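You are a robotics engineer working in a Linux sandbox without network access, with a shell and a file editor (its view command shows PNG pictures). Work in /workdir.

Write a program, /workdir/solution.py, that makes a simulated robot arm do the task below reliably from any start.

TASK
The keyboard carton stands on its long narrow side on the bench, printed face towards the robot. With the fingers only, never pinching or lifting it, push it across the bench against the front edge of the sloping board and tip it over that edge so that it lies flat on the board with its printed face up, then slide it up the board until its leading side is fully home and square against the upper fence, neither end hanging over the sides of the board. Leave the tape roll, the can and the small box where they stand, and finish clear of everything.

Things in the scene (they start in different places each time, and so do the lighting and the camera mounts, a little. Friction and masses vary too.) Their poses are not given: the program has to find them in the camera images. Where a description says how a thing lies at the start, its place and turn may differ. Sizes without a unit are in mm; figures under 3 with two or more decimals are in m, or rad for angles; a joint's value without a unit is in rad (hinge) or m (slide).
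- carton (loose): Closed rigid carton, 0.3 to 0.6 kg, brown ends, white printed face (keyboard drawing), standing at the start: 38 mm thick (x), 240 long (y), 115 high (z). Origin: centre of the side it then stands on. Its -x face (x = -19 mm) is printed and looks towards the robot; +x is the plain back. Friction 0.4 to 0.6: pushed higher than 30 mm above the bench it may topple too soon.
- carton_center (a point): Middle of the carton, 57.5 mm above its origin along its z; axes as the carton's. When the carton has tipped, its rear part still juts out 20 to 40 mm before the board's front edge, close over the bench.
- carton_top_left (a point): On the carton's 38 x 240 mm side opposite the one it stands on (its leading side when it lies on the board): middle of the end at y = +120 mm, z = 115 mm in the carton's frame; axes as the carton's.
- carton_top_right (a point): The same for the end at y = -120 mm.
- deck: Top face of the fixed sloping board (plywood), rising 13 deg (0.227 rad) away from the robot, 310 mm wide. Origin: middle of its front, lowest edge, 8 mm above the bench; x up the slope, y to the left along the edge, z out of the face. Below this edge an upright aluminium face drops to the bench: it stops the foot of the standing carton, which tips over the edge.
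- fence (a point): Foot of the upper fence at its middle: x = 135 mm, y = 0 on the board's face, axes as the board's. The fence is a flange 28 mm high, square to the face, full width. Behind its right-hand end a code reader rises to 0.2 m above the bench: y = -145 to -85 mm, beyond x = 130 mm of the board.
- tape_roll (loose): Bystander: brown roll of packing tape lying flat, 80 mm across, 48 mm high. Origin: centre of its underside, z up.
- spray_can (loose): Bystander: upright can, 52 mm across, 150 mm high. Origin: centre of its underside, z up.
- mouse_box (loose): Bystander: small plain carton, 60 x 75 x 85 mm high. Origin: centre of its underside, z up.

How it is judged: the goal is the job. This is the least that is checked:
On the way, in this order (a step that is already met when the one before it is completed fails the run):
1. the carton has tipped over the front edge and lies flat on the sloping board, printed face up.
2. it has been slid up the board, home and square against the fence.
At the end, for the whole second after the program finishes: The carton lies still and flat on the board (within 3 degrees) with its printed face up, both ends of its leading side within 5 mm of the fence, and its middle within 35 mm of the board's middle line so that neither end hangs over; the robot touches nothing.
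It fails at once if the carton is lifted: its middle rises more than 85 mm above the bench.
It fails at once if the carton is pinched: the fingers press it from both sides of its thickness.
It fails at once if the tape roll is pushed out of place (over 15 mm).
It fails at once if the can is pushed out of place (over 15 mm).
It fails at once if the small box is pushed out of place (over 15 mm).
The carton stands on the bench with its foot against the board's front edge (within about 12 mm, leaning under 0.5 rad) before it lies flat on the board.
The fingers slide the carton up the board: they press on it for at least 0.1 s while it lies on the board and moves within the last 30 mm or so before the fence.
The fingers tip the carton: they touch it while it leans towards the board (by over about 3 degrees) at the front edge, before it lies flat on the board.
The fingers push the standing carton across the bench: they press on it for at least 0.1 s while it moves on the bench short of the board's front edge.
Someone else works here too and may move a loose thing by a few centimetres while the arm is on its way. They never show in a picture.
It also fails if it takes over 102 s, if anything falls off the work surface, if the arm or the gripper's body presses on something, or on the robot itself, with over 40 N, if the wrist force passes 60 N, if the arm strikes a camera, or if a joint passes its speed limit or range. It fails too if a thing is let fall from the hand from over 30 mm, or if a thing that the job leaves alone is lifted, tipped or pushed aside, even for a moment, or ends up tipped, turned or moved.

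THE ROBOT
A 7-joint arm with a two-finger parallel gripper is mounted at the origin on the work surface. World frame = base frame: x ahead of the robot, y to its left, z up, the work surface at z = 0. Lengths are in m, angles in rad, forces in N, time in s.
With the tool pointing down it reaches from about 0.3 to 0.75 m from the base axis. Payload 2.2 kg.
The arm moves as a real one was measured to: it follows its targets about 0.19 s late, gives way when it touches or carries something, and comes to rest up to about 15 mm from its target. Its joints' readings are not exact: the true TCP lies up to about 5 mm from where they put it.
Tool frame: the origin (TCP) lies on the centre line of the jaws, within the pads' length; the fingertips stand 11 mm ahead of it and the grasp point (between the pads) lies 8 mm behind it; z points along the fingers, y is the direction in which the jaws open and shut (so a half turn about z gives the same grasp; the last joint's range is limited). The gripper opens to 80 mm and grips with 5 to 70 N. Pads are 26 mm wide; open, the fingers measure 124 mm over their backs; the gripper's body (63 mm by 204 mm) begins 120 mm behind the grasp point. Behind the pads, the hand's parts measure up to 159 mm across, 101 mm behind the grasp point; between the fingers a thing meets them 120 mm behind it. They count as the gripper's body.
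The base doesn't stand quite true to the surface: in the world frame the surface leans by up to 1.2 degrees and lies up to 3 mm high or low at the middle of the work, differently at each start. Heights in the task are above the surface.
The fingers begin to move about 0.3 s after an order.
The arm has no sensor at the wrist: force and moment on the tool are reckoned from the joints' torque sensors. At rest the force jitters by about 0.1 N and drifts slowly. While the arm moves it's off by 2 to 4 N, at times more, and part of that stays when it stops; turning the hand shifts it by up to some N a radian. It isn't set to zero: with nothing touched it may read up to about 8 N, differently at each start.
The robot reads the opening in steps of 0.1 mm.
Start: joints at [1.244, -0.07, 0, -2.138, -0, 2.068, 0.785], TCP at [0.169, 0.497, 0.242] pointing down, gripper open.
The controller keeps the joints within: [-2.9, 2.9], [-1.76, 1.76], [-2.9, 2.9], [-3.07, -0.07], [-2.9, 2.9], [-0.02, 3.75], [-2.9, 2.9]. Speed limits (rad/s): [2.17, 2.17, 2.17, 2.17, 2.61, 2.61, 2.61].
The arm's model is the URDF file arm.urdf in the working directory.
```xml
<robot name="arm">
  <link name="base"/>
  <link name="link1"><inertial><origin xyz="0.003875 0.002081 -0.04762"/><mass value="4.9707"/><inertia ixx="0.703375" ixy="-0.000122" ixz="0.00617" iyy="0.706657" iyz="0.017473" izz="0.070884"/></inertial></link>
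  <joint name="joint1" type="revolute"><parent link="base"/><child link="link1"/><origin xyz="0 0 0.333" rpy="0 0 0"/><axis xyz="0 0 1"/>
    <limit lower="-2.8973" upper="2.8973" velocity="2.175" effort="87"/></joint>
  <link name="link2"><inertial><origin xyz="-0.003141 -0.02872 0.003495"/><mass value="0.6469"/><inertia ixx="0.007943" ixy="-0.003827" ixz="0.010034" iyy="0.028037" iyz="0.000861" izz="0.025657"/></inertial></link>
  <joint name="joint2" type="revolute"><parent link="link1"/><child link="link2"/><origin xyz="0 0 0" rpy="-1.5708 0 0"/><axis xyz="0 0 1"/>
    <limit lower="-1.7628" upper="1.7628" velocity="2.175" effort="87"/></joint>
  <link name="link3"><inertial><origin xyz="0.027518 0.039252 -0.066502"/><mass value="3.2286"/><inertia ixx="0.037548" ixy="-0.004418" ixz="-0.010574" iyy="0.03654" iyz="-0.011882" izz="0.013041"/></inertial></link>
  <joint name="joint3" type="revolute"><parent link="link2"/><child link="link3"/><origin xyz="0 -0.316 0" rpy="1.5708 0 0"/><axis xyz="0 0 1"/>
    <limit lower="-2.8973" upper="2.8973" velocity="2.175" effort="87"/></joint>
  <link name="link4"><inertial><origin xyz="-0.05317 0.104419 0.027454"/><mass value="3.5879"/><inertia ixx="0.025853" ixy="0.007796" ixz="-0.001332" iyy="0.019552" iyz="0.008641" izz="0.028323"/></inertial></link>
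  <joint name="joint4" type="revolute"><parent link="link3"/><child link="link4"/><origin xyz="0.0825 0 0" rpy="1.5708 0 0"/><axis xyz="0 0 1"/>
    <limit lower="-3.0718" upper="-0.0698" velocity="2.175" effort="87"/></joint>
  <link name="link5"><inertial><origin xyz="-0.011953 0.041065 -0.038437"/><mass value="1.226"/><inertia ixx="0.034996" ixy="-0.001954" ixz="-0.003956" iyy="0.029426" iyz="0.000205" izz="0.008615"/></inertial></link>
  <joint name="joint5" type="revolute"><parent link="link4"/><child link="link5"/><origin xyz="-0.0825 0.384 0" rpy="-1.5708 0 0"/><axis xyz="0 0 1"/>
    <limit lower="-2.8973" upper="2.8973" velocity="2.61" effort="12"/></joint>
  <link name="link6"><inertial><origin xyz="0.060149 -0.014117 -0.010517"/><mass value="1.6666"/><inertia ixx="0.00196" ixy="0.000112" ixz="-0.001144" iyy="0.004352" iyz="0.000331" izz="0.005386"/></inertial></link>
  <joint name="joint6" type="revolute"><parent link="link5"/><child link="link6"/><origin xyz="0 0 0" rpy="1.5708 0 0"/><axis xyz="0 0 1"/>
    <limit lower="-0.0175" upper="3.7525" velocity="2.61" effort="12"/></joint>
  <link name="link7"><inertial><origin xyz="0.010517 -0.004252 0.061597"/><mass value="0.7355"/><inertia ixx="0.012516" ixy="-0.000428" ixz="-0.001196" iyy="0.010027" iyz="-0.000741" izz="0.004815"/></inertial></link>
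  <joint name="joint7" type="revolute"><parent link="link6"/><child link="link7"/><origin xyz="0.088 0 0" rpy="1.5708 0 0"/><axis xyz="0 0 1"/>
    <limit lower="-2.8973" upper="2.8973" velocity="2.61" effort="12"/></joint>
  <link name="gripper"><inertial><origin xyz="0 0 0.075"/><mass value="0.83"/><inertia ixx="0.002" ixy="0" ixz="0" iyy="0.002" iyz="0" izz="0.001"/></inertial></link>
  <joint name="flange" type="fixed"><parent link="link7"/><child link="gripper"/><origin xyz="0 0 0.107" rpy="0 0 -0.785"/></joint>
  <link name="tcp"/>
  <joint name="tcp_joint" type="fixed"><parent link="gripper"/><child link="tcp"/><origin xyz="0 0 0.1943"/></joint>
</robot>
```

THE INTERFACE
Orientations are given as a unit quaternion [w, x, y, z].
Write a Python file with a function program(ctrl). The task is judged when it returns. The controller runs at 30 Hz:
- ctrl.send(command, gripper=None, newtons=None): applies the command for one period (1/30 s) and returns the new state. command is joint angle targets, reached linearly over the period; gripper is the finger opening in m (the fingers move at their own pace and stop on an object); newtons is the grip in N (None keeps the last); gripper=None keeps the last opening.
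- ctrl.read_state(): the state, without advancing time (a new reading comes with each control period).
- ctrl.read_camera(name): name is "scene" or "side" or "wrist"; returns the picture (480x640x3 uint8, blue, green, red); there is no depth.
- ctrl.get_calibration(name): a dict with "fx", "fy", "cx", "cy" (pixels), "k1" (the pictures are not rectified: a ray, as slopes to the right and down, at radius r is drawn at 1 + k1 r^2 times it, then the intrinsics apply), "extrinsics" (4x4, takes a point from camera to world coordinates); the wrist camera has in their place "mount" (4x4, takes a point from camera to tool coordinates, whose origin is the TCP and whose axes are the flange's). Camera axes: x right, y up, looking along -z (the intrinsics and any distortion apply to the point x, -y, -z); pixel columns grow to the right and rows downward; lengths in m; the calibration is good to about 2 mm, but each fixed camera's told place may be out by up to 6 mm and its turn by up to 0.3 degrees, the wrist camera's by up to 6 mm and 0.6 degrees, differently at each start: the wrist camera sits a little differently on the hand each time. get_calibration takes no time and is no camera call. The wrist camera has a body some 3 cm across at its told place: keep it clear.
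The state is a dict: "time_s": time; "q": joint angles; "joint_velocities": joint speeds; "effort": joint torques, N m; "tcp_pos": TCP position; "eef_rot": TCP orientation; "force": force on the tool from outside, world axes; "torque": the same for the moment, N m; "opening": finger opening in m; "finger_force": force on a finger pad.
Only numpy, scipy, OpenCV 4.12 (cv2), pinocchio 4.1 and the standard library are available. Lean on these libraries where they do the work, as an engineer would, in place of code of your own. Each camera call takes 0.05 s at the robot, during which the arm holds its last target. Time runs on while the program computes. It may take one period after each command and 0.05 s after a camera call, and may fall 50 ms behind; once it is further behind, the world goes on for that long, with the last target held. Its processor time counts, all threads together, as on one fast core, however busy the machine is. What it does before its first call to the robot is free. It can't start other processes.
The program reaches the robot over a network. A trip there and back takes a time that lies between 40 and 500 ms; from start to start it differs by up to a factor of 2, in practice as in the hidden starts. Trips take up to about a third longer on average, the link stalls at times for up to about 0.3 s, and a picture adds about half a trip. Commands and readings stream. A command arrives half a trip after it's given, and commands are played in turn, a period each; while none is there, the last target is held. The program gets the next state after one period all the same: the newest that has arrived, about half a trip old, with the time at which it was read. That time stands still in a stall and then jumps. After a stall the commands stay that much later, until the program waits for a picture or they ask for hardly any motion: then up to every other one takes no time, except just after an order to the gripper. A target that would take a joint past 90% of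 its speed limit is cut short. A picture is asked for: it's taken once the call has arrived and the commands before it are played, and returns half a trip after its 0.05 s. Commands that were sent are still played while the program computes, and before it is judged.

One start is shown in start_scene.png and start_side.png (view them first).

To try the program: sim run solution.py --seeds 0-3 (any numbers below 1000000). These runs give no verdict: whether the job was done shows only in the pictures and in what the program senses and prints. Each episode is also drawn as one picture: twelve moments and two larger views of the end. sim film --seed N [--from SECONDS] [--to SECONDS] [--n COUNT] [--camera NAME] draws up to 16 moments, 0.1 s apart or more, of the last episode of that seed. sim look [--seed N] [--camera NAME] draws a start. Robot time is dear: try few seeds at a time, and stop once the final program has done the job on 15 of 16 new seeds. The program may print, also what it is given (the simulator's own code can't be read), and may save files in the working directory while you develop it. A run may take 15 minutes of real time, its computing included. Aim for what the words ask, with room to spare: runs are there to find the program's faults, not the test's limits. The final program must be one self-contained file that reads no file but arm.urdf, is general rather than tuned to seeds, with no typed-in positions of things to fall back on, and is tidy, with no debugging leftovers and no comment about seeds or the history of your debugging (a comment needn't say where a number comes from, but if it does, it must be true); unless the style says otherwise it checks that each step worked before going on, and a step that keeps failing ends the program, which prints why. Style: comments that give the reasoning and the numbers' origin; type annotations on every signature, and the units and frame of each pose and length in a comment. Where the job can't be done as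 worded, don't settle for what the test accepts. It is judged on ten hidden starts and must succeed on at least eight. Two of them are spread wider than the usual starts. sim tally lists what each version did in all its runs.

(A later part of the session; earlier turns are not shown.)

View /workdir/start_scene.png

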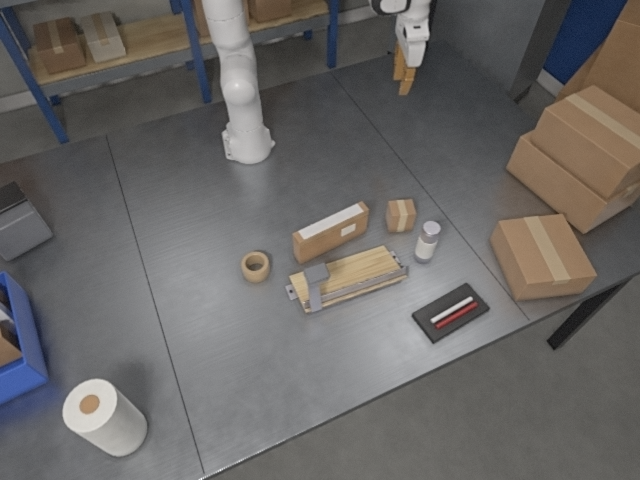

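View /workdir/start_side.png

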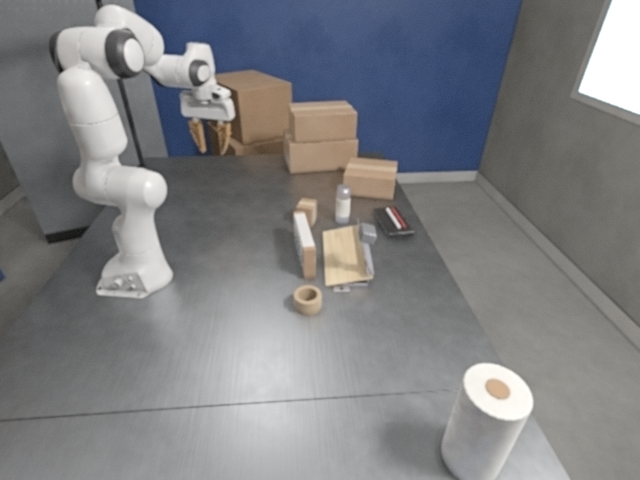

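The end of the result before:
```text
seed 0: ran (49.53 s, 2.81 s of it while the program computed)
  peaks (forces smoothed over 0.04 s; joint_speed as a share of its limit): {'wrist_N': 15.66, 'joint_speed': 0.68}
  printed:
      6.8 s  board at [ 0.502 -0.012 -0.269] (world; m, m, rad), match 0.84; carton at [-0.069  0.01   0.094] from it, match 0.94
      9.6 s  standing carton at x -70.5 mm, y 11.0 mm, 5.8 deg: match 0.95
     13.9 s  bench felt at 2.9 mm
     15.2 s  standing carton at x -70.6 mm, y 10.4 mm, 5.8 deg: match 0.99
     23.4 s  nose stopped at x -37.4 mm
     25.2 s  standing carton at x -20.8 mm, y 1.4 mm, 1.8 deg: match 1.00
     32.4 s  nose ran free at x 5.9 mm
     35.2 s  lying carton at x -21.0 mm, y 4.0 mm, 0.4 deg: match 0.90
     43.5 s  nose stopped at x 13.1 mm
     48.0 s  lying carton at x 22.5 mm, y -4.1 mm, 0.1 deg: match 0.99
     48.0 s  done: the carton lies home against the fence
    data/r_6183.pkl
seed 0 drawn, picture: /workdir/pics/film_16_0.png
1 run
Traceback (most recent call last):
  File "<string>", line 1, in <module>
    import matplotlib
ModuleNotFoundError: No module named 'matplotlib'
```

View /workdir/pics/film_16_0.png

```bash
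cd /workdir; cat > dev/show.py <<'E'
import sys; sys.path.insert(0,'dev')
from vis import *
D=pickle.load(open(f'data/r_{sys.argv[1]}.pkl','rb')); out=[]
for n,names,lying,r,board,trims,centre in D['fits']:
    T=Tracker.__new__(Tracker); T.board,T.trims,T.centre=board,trims,centre
    for nm,im,s in D['shots'][n-len(names):n]:
        v=View(nm,im,D['cal'][nm],tool_pose(s)); v.correct(trims[nm],centre); out.append(draw(im,v,T,r[0],lying,(640,480)))
    print(trims['wrist']*1e3,trims['scene']*1e3)
out+=[out[0]*0]*(-len(out)%3)
cv2.imwrite('/tmp/m.png',np.vstack([np.hstack(out[i:i+3]) for i in range(0,len(out),3)]))
if len(sys.argv)>2:
  for l in D['log'][::int(sys.argv[2])]:
    if float(sys.argv[3])<l[0]<float(sys.argv[4]): print('%.1f'%l[0],l[1:4]*1e3,l[4:7]*1e3,'F',l[7:10],'b',l[10:13]*1e3,'r',np.degrees(l[13:16]))
E
python3 dev/show.py 6183 10 9 46; sim tally
```

View /tmp/m.png

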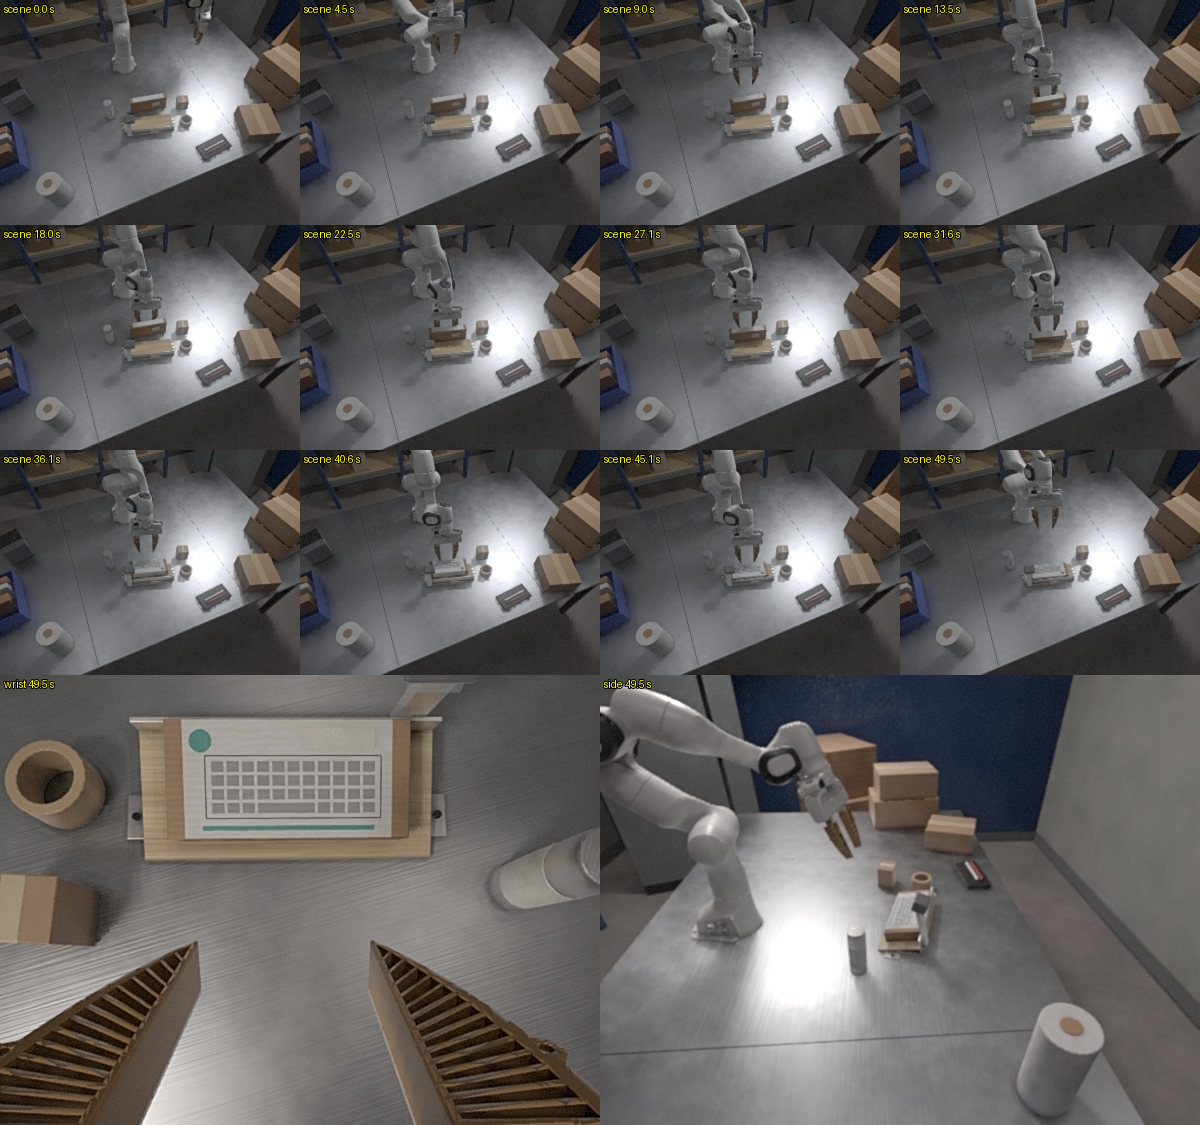

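```text
[ 4.4 -2.5  3.   2.2 -2.5  0.3] [-9.8  5.6  6.5  0.2 -0.8 -0.3]
[ 4.4 -2.5  3.   2.2 -2.5  0.3] [-9.8  5.6  6.5  0.2 -0.8 -0.3]
[ 4.4 -2.5  3.   2.2 -2.5  0.3] [-9.8  5.6  6.5  0.2 -0.8 -0.3]
[ 4.4 -2.5  3.   2.2 -2.5  0.3] [-9.8  5.6  6.5  0.2 -0.8 -0.3]
[-0.5  0.9  3.9 -2.5 -0.4 -1.1] [-9.8  5.6  6.5  0.2 -0.8 -0.3]
[ 1.4  1.5  1.8 -0.7 -3.8  3.4] [-9.8  5.6  6.5  0.2 -0.8 -0.3]
9.9 [-127.2    9.9  156. ] [-132.2    5.2  166.4] F [ 6.8 -4.4 -0.6] b [0. 0. 0.] r [-1.2  0.3 -0.4]
10.3 [-127.2    9.9  118.1] [-131.5    5.7  166.6] F [ 7.1 -4.9 -0.5] b [0. 0. 0.] r [-1.1  0.2 -0.4]
10.6 [-127.2    9.9   74.1] [-129.3    8.7  150.6] F [ 7.9 -3.4  0.4] b [0. 0. 0.] r [-0.6  0.1 -0.1]
10.9 [-127.2    9.9   41.6] [-130.6   10.9  111.1] F [ 7.  -3.9 -2.2] b [0. 0. 0.] r [0.3 0.3 0.1]
11.2 [-127.2    9.9   35. ] [-129.9    9.    71.6] F [ 6.5 -4.4 -0.6] b [0. 0. 0.] r [0.1 0.2 0.4]
11.6 [-127.2    9.9   35. ] [-132.2    7.1   39.9] F [ 7.1 -3.6  0. ] b [0. 0. 0.] r [-0.3  0.6  0.3]
11.9 [-127.2    9.9   34.1] [-133.5    7.1   34.4] F [ 8.8 -3.7 -0.7] b [0. 0. 0.] r [-0.3  0.9  0.2]
12.3 [-127.2    9.9   24.7] [-133.     7.3   34.7] F [ 8.7 -4.3 -1.4] b [1.7 0.8 0. ] r [-0.3  0.8  0.2]
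12.6 [-127.2    9.9   15.4] [-132.2    7.4   33.2] F [ 8.9 -3.  -0.8] b [3.1 1.4 0. ] r [-0.3  0.4  0.3]
12.9 [-127.2    9.9    8.2] [-131.     6.9   24.7] F [ 8.1 -4.3 -0.2] b [4.5 2.2 0. ] r [-0.5  0.1  0.2]
13.3 [-127.2    9.9    4.2] [-129.     6.8   15.6] F [ 7.  -5.1 -1. ] b [5.2 3.  0. ] r [-0.6 -0.2  0.1]
13.6 [-127.2    9.9    0.2] [-127.4    7.2    9. ] F [ 5.7 -4.5  1.4] b [5.5 3.9 0. ] r [-0.6 -0.1 -0. ]
13.9 [-127.2    9.9   -5.9] [-127.3    7.4    5.1] F [ 3.6 -5.4  6.2] b [5.6 4.6 0. ] r [-0.6 -0.5  0.1]
14.3 [-127.2    9.9   16.5] [-127.4    7.5    4.5] F [ 0.3 -6.4 11.6] b [5.6 4.6 0. ] r [-0.4 -0.9  0.2]
15.5 [-128.7   10.4   17. ] [-117.6   15.1   12.1] F [ 6.9 -5.  -1.5] b [5.6 4.6 0. ] r [ 1.  -0.4 -0.5]
15.8 [-128.7   10.4   17. ] [-117.6   15.1   12.1] F [ 7.  -4.9 -1.6] b [5.6 4.6 0. ] r [ 1.  -0.3 -0.5]
16.2 [-128.7   10.4   17. ] [-118.    15.1   11.9] F [ 6.9 -4.4 -1.3] b [5.6 4.6 0. ] r [ 1.  -0.3 -0.5]
16.5 [-128.7   10.4   17. ] [-118.    15.1   11.9] F [ 7.  -4.5 -1.3] b [3.7 3.8 0.9] r [ 1.  -0.3 -0.5]
16.8 [-128.7   10.4   17. ] [-118.1   15.    11.8] F [ 7.4 -4.4 -1.4] b [1.  2.6 2.2] r [ 1.  -0.3 -0.5]
17.2 [-128.7   10.4   17. ] [-120.2   14.3   12.5] F [ 7.9 -4.4 -0.7] b [-1.7  1.4  3.6] r [ 0.7 -0.2 -0.4]
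17.5 [-128.7   10.4   17. ] [-123.    13.    13.8] F [ 7.9 -6.1 -2.4] b [-3.6  0.5  4.6] r [ 0.4 -0.1 -0.3]
17.8 [-128.7   10.4   17. ] [-125.3   11.9   15.2] F [ 6.6 -3.9 -2.3] b [-4.9 -0.1  5.3] r [ 0.2 -0.1 -0.2]
18.2 [-124.    10.4   17. ] [-127.3   10.9   16.5] F [ 8.1 -3.6 -1.9] b [-5.4 -0.4  5.7] r [ 0.1 -0.1 -0.1]
18.5 [-114.7   10.4   17. ] [-128.5   10.4   17.2] F [ 8.7 -4.5 -1.2] b [-5.4 -0.5  5.7] r [-0. -0. -0.]
18.9 [-105.4   10.4   17. ] [-127.8    9.8   17.6] F [ 8.  -4.3 -1.8] b [-5.4 -0.4  5.6] r [0. 0. 0.]
19.2 [-96.   10.4  17. ] [-121.4   10.1   20.7] F [ 5.7 -3.3 -2. ] b [-5.4 -0.3  5.1] r [ 0.1 -0.3  0.1]
19.5 [-86.7   9.8  17. ] [-113.9   10.4   24.2] F [ 6.7 -3.6 -1.5] b [-5.4 -0.2  3.8] r [ 0.1 -0.6  0.1]
19.9 [-77.4   7.9  17. ] [-104.4   11.6   24.5] F [ 6.3 -4.1 -0.8] b [-5.4 -0.4  1.6] r [ 0.  -0.7  0.2]
20.2 [-68.    6.1  17. ] [-95.   11.2  22.9] F [ 6.8 -3.2 -0.7] b [-5.4 -0.8 -0.4] r [-0.  -0.5  0.2]
20.5 [-58.7   4.2  17. ] [-89.7   9.8  20.2] F [ 5.6 -3.4  0.2] b [-5.4 -0.8 -1.8] r [-0.1 -0.1  0.4]
20.8 [-49.4   2.3  17. ] [-80.7   8.3  19. ] F [ 4.4 -3.7  1. ] b [-5.4 -0.6 -2.5] r [-0.1 -0.   0.4]
21.2 [-40.    0.4  17. ] [-71.    6.3  17.5] F [ 3.1 -2.8  1.8] b [-5.4 -0.5 -2.9] r [-0.1  0.1  0.3]
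21.5 [-34.4   0.   17. ] [-61.7   4.6  17. ] F [ 3.6 -1.4 -0.2] b [-5.4 -0.5 -3. ] r [-0.1  0.1  0.2]
21.8 [-30.4   0.   17. ] [-53.8   2.8  16.6] F [ 4.7 -1.5  0.9] b [-5.4 -0.4 -2.9] r [-0.1  0.1 -0. ]
22.1 [-26.4   0.   17. ] [-48.3   1.9  16.2] F [ 3.2 -3.   1.2] b [-5.4 -0.3 -2.7] r [-0.2  0.2 -0.1]
22.5 [-22.4  -0.   17. ] [-44.4   1.6  16.2] F [ 3.5 -2.5  1.1] b [-5.4 -0.3 -2.6] r [-0.2  0.2 -0.2]
22.9 [-18.4   0.   17. ] [-41.1   1.4  16.2] F [ 3.9 -2.6  0.6] b [-5.4 -0.5 -2.3] r [-0.1  0.2 -0.2]
23.2 [-14.4   0.   17. ] [-38.2   1.1  16.2] F [ 2.8 -4.6  2.1] b [-5.4 -0.8 -2.1] r [-0.2  0.2 -0.1]
23.5 [-17.9  -0.   17. ] [-37.3   0.7  16.2] F [ 0.2 -2.6  3. ] b [-5.4 -0.9 -2. ] r [-0.3  0.3  0.1]
23.8 [-44.9   0.   17. ] [-37.    0.6  16.2] F [-1.6 -2.9  4. ] b [-5.4 -0.9 -2. ] r [-0.3  0.5  0.3]
25.2 [-57.5   0.   18.1] [-60.1  -2.4   9.1] F [ 7.7 -3.7 -2.3] b [-5.4 -0.9 -2. ] r [-0.4  1.4  0.2]
25.6 [-58.5   0.6  47.1] [-60.2  -2.4   9.1] F [ 7.9 -3.8 -2.3] b [-5.4 -0.9 -2. ] r [-0.4  1.4  0.2]
25.9 [-59.7   1.3  80.7] [-58.7  -2.   11.6] F [ 6.4 -4.  -2.3] b [-5.4 -0.9 -2. ] r [-0.3  1.1  0.2]
26.2 [-59.8   1.4  85. ] [-53.9  -1.3  44.6] F [ 7.5 -4.2 -2.2] b [-5.4 -0.9 -2. ] r [-0.4  0.4 -0.5]
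26.6 [-59.8   1.4  85. ] [-54.8  -1.2  78. ] F [ 7.2 -5.2 -2.2] b [-5.4 -0.9 -2. ] r [-0.5 -0.1 -0.5]
26.9 [-59.8   1.4  85. ] [-57.9  -2.2  79.2] F [ 7.9 -5.2 -2. ] b [-5.5 -0.7 -1.6] r [-0.5 -0.1 -0.5]
27.2 [-59.8   1.4  85. ] [-58.1  -2.3  79. ] F [ 8.2 -4.7 -2. ] b [-5.7 -0.3 -1. ] r [-0.5 -0.  -0.5]
27.6 [-59.8   1.4  85. ] [-58.1  -2.2  79. ] F [ 7.7 -4.4 -1.8] b [-6.2  0.7  0.7] r [-0.5 -0.  -0.4]
27.9 [-59.8   1.4  85. ] [-58.2  -1.4  79.5] F [ 6.6 -4.7 -1.6] b [-6.6  1.6  2.2] r [-0.4 -0.  -0.3]
28.2 [-59.8   1.4  85. ] [-58.4  -0.4  81.1] F [ 6.9 -4.6 -2.3] b [-7.   2.2  3.6] r [-0.2 -0.  -0.2]
28.4 [-59.8   1.4  85. ] [-58.5   0.   81.9] F [ 7.4 -4.2 -1.5] b [-7.3  2.5  4.2] r [-0.2 -0.  -0.2]
28.9 [-52.3   1.4  85. ] [-58.8   0.8  83.9] F [ 8.  -3.3 -1.6] b [-7.3  2.6  4.5] r [-0.1 -0.  -0.1]
29.3 [-43.    1.4  85. ] [-59.    1.1  84.4] F [ 8.  -3.8 -1.9] b [-7.3  2.8  4.8] r [-0.1 -0.  -0. ]
29.6 [-33.7   1.4  86.9] [-58.7   1.4  84.6] F [ 7.6 -4.  -2.9] b [-7.3  2.9  5. ] r [0.  0.  0.1]
29.9 [-24.3   1.4  90.3] [-53.7   3.1  88.6] F [ 5.6 -2.8 -1.7] b [-7.3  2.7  4.7] r [ 0.3 -0.4  0.2]
30.1 [-15.    1.4  92.5] [-47.9   4.3  91.3] F [ 7.  -3.6 -0.6] b [-7.3  2.1  3.5] r [ 0.3 -0.6  0.3]
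30.6 [-5.7  1.4 93.6] [-35.8   3.9  95.2] F [ 6.7 -3.5 -0.5] b [-7.3  1.6  1.7] r [ 0.2 -0.4  0.3]
30.9 [ 3.7  1.4 93.7] [-29.1   3.8  96.9] F [ 5.6 -4.1  1. ] b [-7.3  0.9 -0.8] r [ 0.2 -0.4  0.2]
31.3 [13.   1.4 92.8] [-17.7   2.9  97. ] F [ 8.  -3.3 -1.1] b [-7.3  0.3 -2.8] r [ 0.1 -0.3  0.2]
31.6 [16.3  1.4 92.3] [-8.2  1.9 94.4] F [ 6.  -4.6 -0. ] b [-7.3 -0.1 -3.7] r [ 0.  -0.2  0.1]
31.8 [16.3  1.4 92.3] [-2.6  1.2 92.4] F [ 6.7 -3.9  0.1] b [-7.3 -0.1 -3.7] r [-0.  -0.1 -0. ]
32.3 [16.3  1.4 92.3] [ 5.7  0.8 88.5] F [ 6.7 -3.9 -0.3] b [-7.3  0.  -2.8] r [-0.1  0.2 -0.1]
32.6 [ 5.6  1.4 92.3] [ 6.1  1.  88.4] F [ 6.6 -4.3 -0.4] b [-7.3  0.1 -2. ] r [-0.1  0.2 -0.1]
33.0 [-14.1   1.4  92.3] [ 6.6  1.2 88.8] F [ 5.8 -4.5  0. ] b [-7.3  0.1 -2. ] r [-0.1  0.1 -0.1]
33.2 [-14.1   1.4  92.3] [ 1.8 -0.1 85.9] F [ 8.4 -4.3 -0.4] b [-7.3  0.1 -2. ] r [-0.2  0.6 -0.1]
33.6 [-14.1   1.4  92.3] [-14.   -1.6  84.4] F [ 7.6 -3.6 -2.3] b [-7.3  0.1 -2. ] r [-0.3  1.   0.3]
35.4 [-41.1   2.9  93.9] [-14.6  -1.7  85.5] F [ 7.9 -3.8 -2.2] b [-7.3  0.1 -2. ] r [-0.3  6.2  0.2]
35.7 [-60.4   4.   85.5] [-14.8  -1.8  85.4] F [ 8.5 -4.2 -2.1] b [-7.3  0.1 -2. ] r [-0.3 10.   0.2]
36.0 [-60.4   4.   47.9] [-43.1   2.3  82.2] F [ 7.7 -3.2 -1.1] b [-7.3  0.1 -2. ] r [-0.7  4.1  0.4]
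36.4 [-60.4   4.   24.7] [-68.1   3.2  75.2] F [ 7.  -3.4  0.8] b [-7.3  0.1 -2. ] r [-0.8  1.1  0.7]
36.8 [-60.4   4.   24.7] [-75.6  -1.9  43. ] F [ 7.2 -4.4  0.8] b [-7.3  0.1 -2. ] r [-1.2  0.3  0.5]
37.1 [-60.4   4.   24.7] [-72.7  -1.2  24.2] F [ 7.5 -4.1 -0.8] b [-7.3  0.1 -2. ] r [-1.  1.  0.]
37.4 [-60.4   4.   24.7] [-70.8  -0.4  22.7] F [ 7.7 -5.5  1.2] b [-6.1  0.6 -1.8] r [-0.9  1.   0.1]
37.8 [-60.4   4.   24.7] [-70.8  -0.4  22.7] F [ 7.9 -5.7  1.1] b [-3.7  1.6 -1.3] r [-0.9  1.   0.1]
38.1 [-60.4   4.   24.7] [-69.1   0.7  23.9] F [ 6.1 -4.3 -0.3] b [-1.   2.7 -0.9] r [-0.8  0.7  0.1]
38.4 [-60.4   4.   24.7] [-66.9   1.9  24.6] F [ 8.1 -4.7  0.3] b [ 1.2  3.5 -0.7] r [-0.6  0.5  0.1]
38.7 [-60.4   4.   24.7] [-63.9   2.9  24.9] F [ 7.1 -3.7 -0.6] b [ 2.7  4.  -0.8] r [-0.4  0.2  0. ]
39.1 [-55.8   4.   24.7] [-61.8   3.7  24.9] F [ 6.5 -3.1 -0.2] b [ 3.1  4.2 -0.8] r [-0.2  0.   0. ]
39.4 [-46.4   4.   24.7] [-60.6   4.   24.8] F [ 6.2 -2.7 -0.3] b [ 3.1  4.2 -0.9] r [-0.1 -0.  -0. ]
39.8 [-37.1   4.   24.7] [-53.2   3.8  25.6] F [ 6.2 -3.6  1. ] b [ 3.1  4.2 -1. ] r [ 0.  -0.4 -0.2]
40.1 [-27.8   4.   24.7] [-44.5   3.9  25.7] F [ 5.7 -4.3 -1.2] b [ 3.1  4.2 -1.2] r [ 0.1 -0.5 -0.4]
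40.4 [-18.4   3.3  26.3] [-36.3   4.1  25.5] F [ 6.2 -3.5  0.3] b [ 3.1  4.2 -1.5] r [ 0.1 -0.4 -0.4]
40.7 [-9.1  2.3 28.5] [-27.1   4.1  25.2] F [ 2.8 -3.4  2.3] b [ 3.1  4.2 -1.6] r [ 0.1 -0.1 -0.3]
41.1 [ 0.2  1.4 30.6] [-22.4   4.3  24.5] F [ 1.5 -3.   2.1] b [ 3.1  4.1 -1.5] r [0.4 0.5 0.1]
41.4 [ 9.6  0.5 32.8] [-15.9   2.4  26.1] F [ 3.4 -2.2  0. ] b [ 3.1  4.1 -1.3] r [0.5 0.8 0.1]
41.8 [16.8  0.  33.9] [-7.1  0.7 28.2] F [ 2.7 -2.7  0.2] b [ 3.1  4.4 -1. ] r [0.6 0.7 0. ]
42.1 [20.8 -0.  33.9] [ 2.5 -0.4 30.4] F [ 4.2 -3.8 -1. ] b [ 3.1  4.8 -0.8] r [0.7 0.5 0. ]
42.4 [24.8 -0.  33.9] [ 7.6 -0.2 31.4] F [ 2.  -5.2  0.8] b [ 3.1  5.2 -0.6] r [0.7 0.3 0. ]
42.8 [28.8  0.  33.9] [11.5  0.3 32.2] F [ 2.7 -4.5  1.7] b [ 3.1  5.3 -0.3] r [0.7 0.1 0. ]
43.1 [32.8  0.  33.9] [12.3  0.5 32.1] F [-0.2 -4.5  3.5] b [3.1 5.2 0. ] r [0.7 0.1 0.1]
43.4 [36.8  0.  33.9] [12.9  0.3 31.9] F [-2.4 -3.8  4.1] b [3.1 5.2 0.5] r [0.4 0.2 0. ]
43.7 [27.2 -0.  33.9] [13.7  0.  31.6] F [-4.7 -4.2  4.9] b [3.1 5.2 0.7] r [0.1 0.3 0.1]
44.1 [-1.   0.  33.9] [14.2 -0.1 31.3] F [-4.7 -5.4  4.8] b [3.1 5.2 0.7] r [-0.1  0.5  0.2]
44.4 [-11.6   0.   45.8] [13.4  0.4 31. ] F [ 5.1 -5.8 -0.5] b [3.1 5.2 0.7] r [-0.2  0.5  0.4]
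44.8 [-26.7   0.   84.4] [ 4.8  4.  27.9] F [ 6.5 -4.  -0.9] b [3.1 5.2 0.7] r [-0.5  0.2  0.5]
45.1 [-53.1   0.  144.4] [-0.1  5.4 39.8] F [ 7.  -5.1 -2.9] b [3.1 5.2 0.7] r [ 0.3  1.  -0.2]
45.4 [-97.8   0.  246. ] [-11.7   8.8  80.4] F [ 8.2 -4.7 -1.7] b [3.1 5.2 0.7] r [0.3 1.6 0.1]
45.8 [-104.    0.  260.] [-34.9   6.4 140.8] F [ 6.9 -4.2 -1.9] b [3.1 5.2 0.7] r [-1.   2.4 -0.5]
version 1, dev/cal.py: 1 runs, on seeds 0; peak wrist force 0 N, highest fall 0 mm, largest shift of a thing to be left alone 0 mm
version 2, dev/collect.py: 1 runs, on seeds 0; peak wrist force 48 N, highest fall 0 mm, largest shift of a thing to be left alone 0 mm
version 3, dev/collect.py: 8 runs, on seeds 1-8; peak wrist force 3 N, highest fall 0 mm, largest shift of a thing to be left alone 0 mm
version 4, dev/collect.py: 5 runs, on seeds 1,4-7; peak wrist force 1 N, highest fall 0 mm, largest shift of a thing to be left alone 0 mm
version 5, dev/logged.py: 1 runs, on seeds 0; peak wrist force 16 N, highest fall 0 mm, largest shift of a thing to be left alone 0 mm
The program as it stands hasn't run.
```

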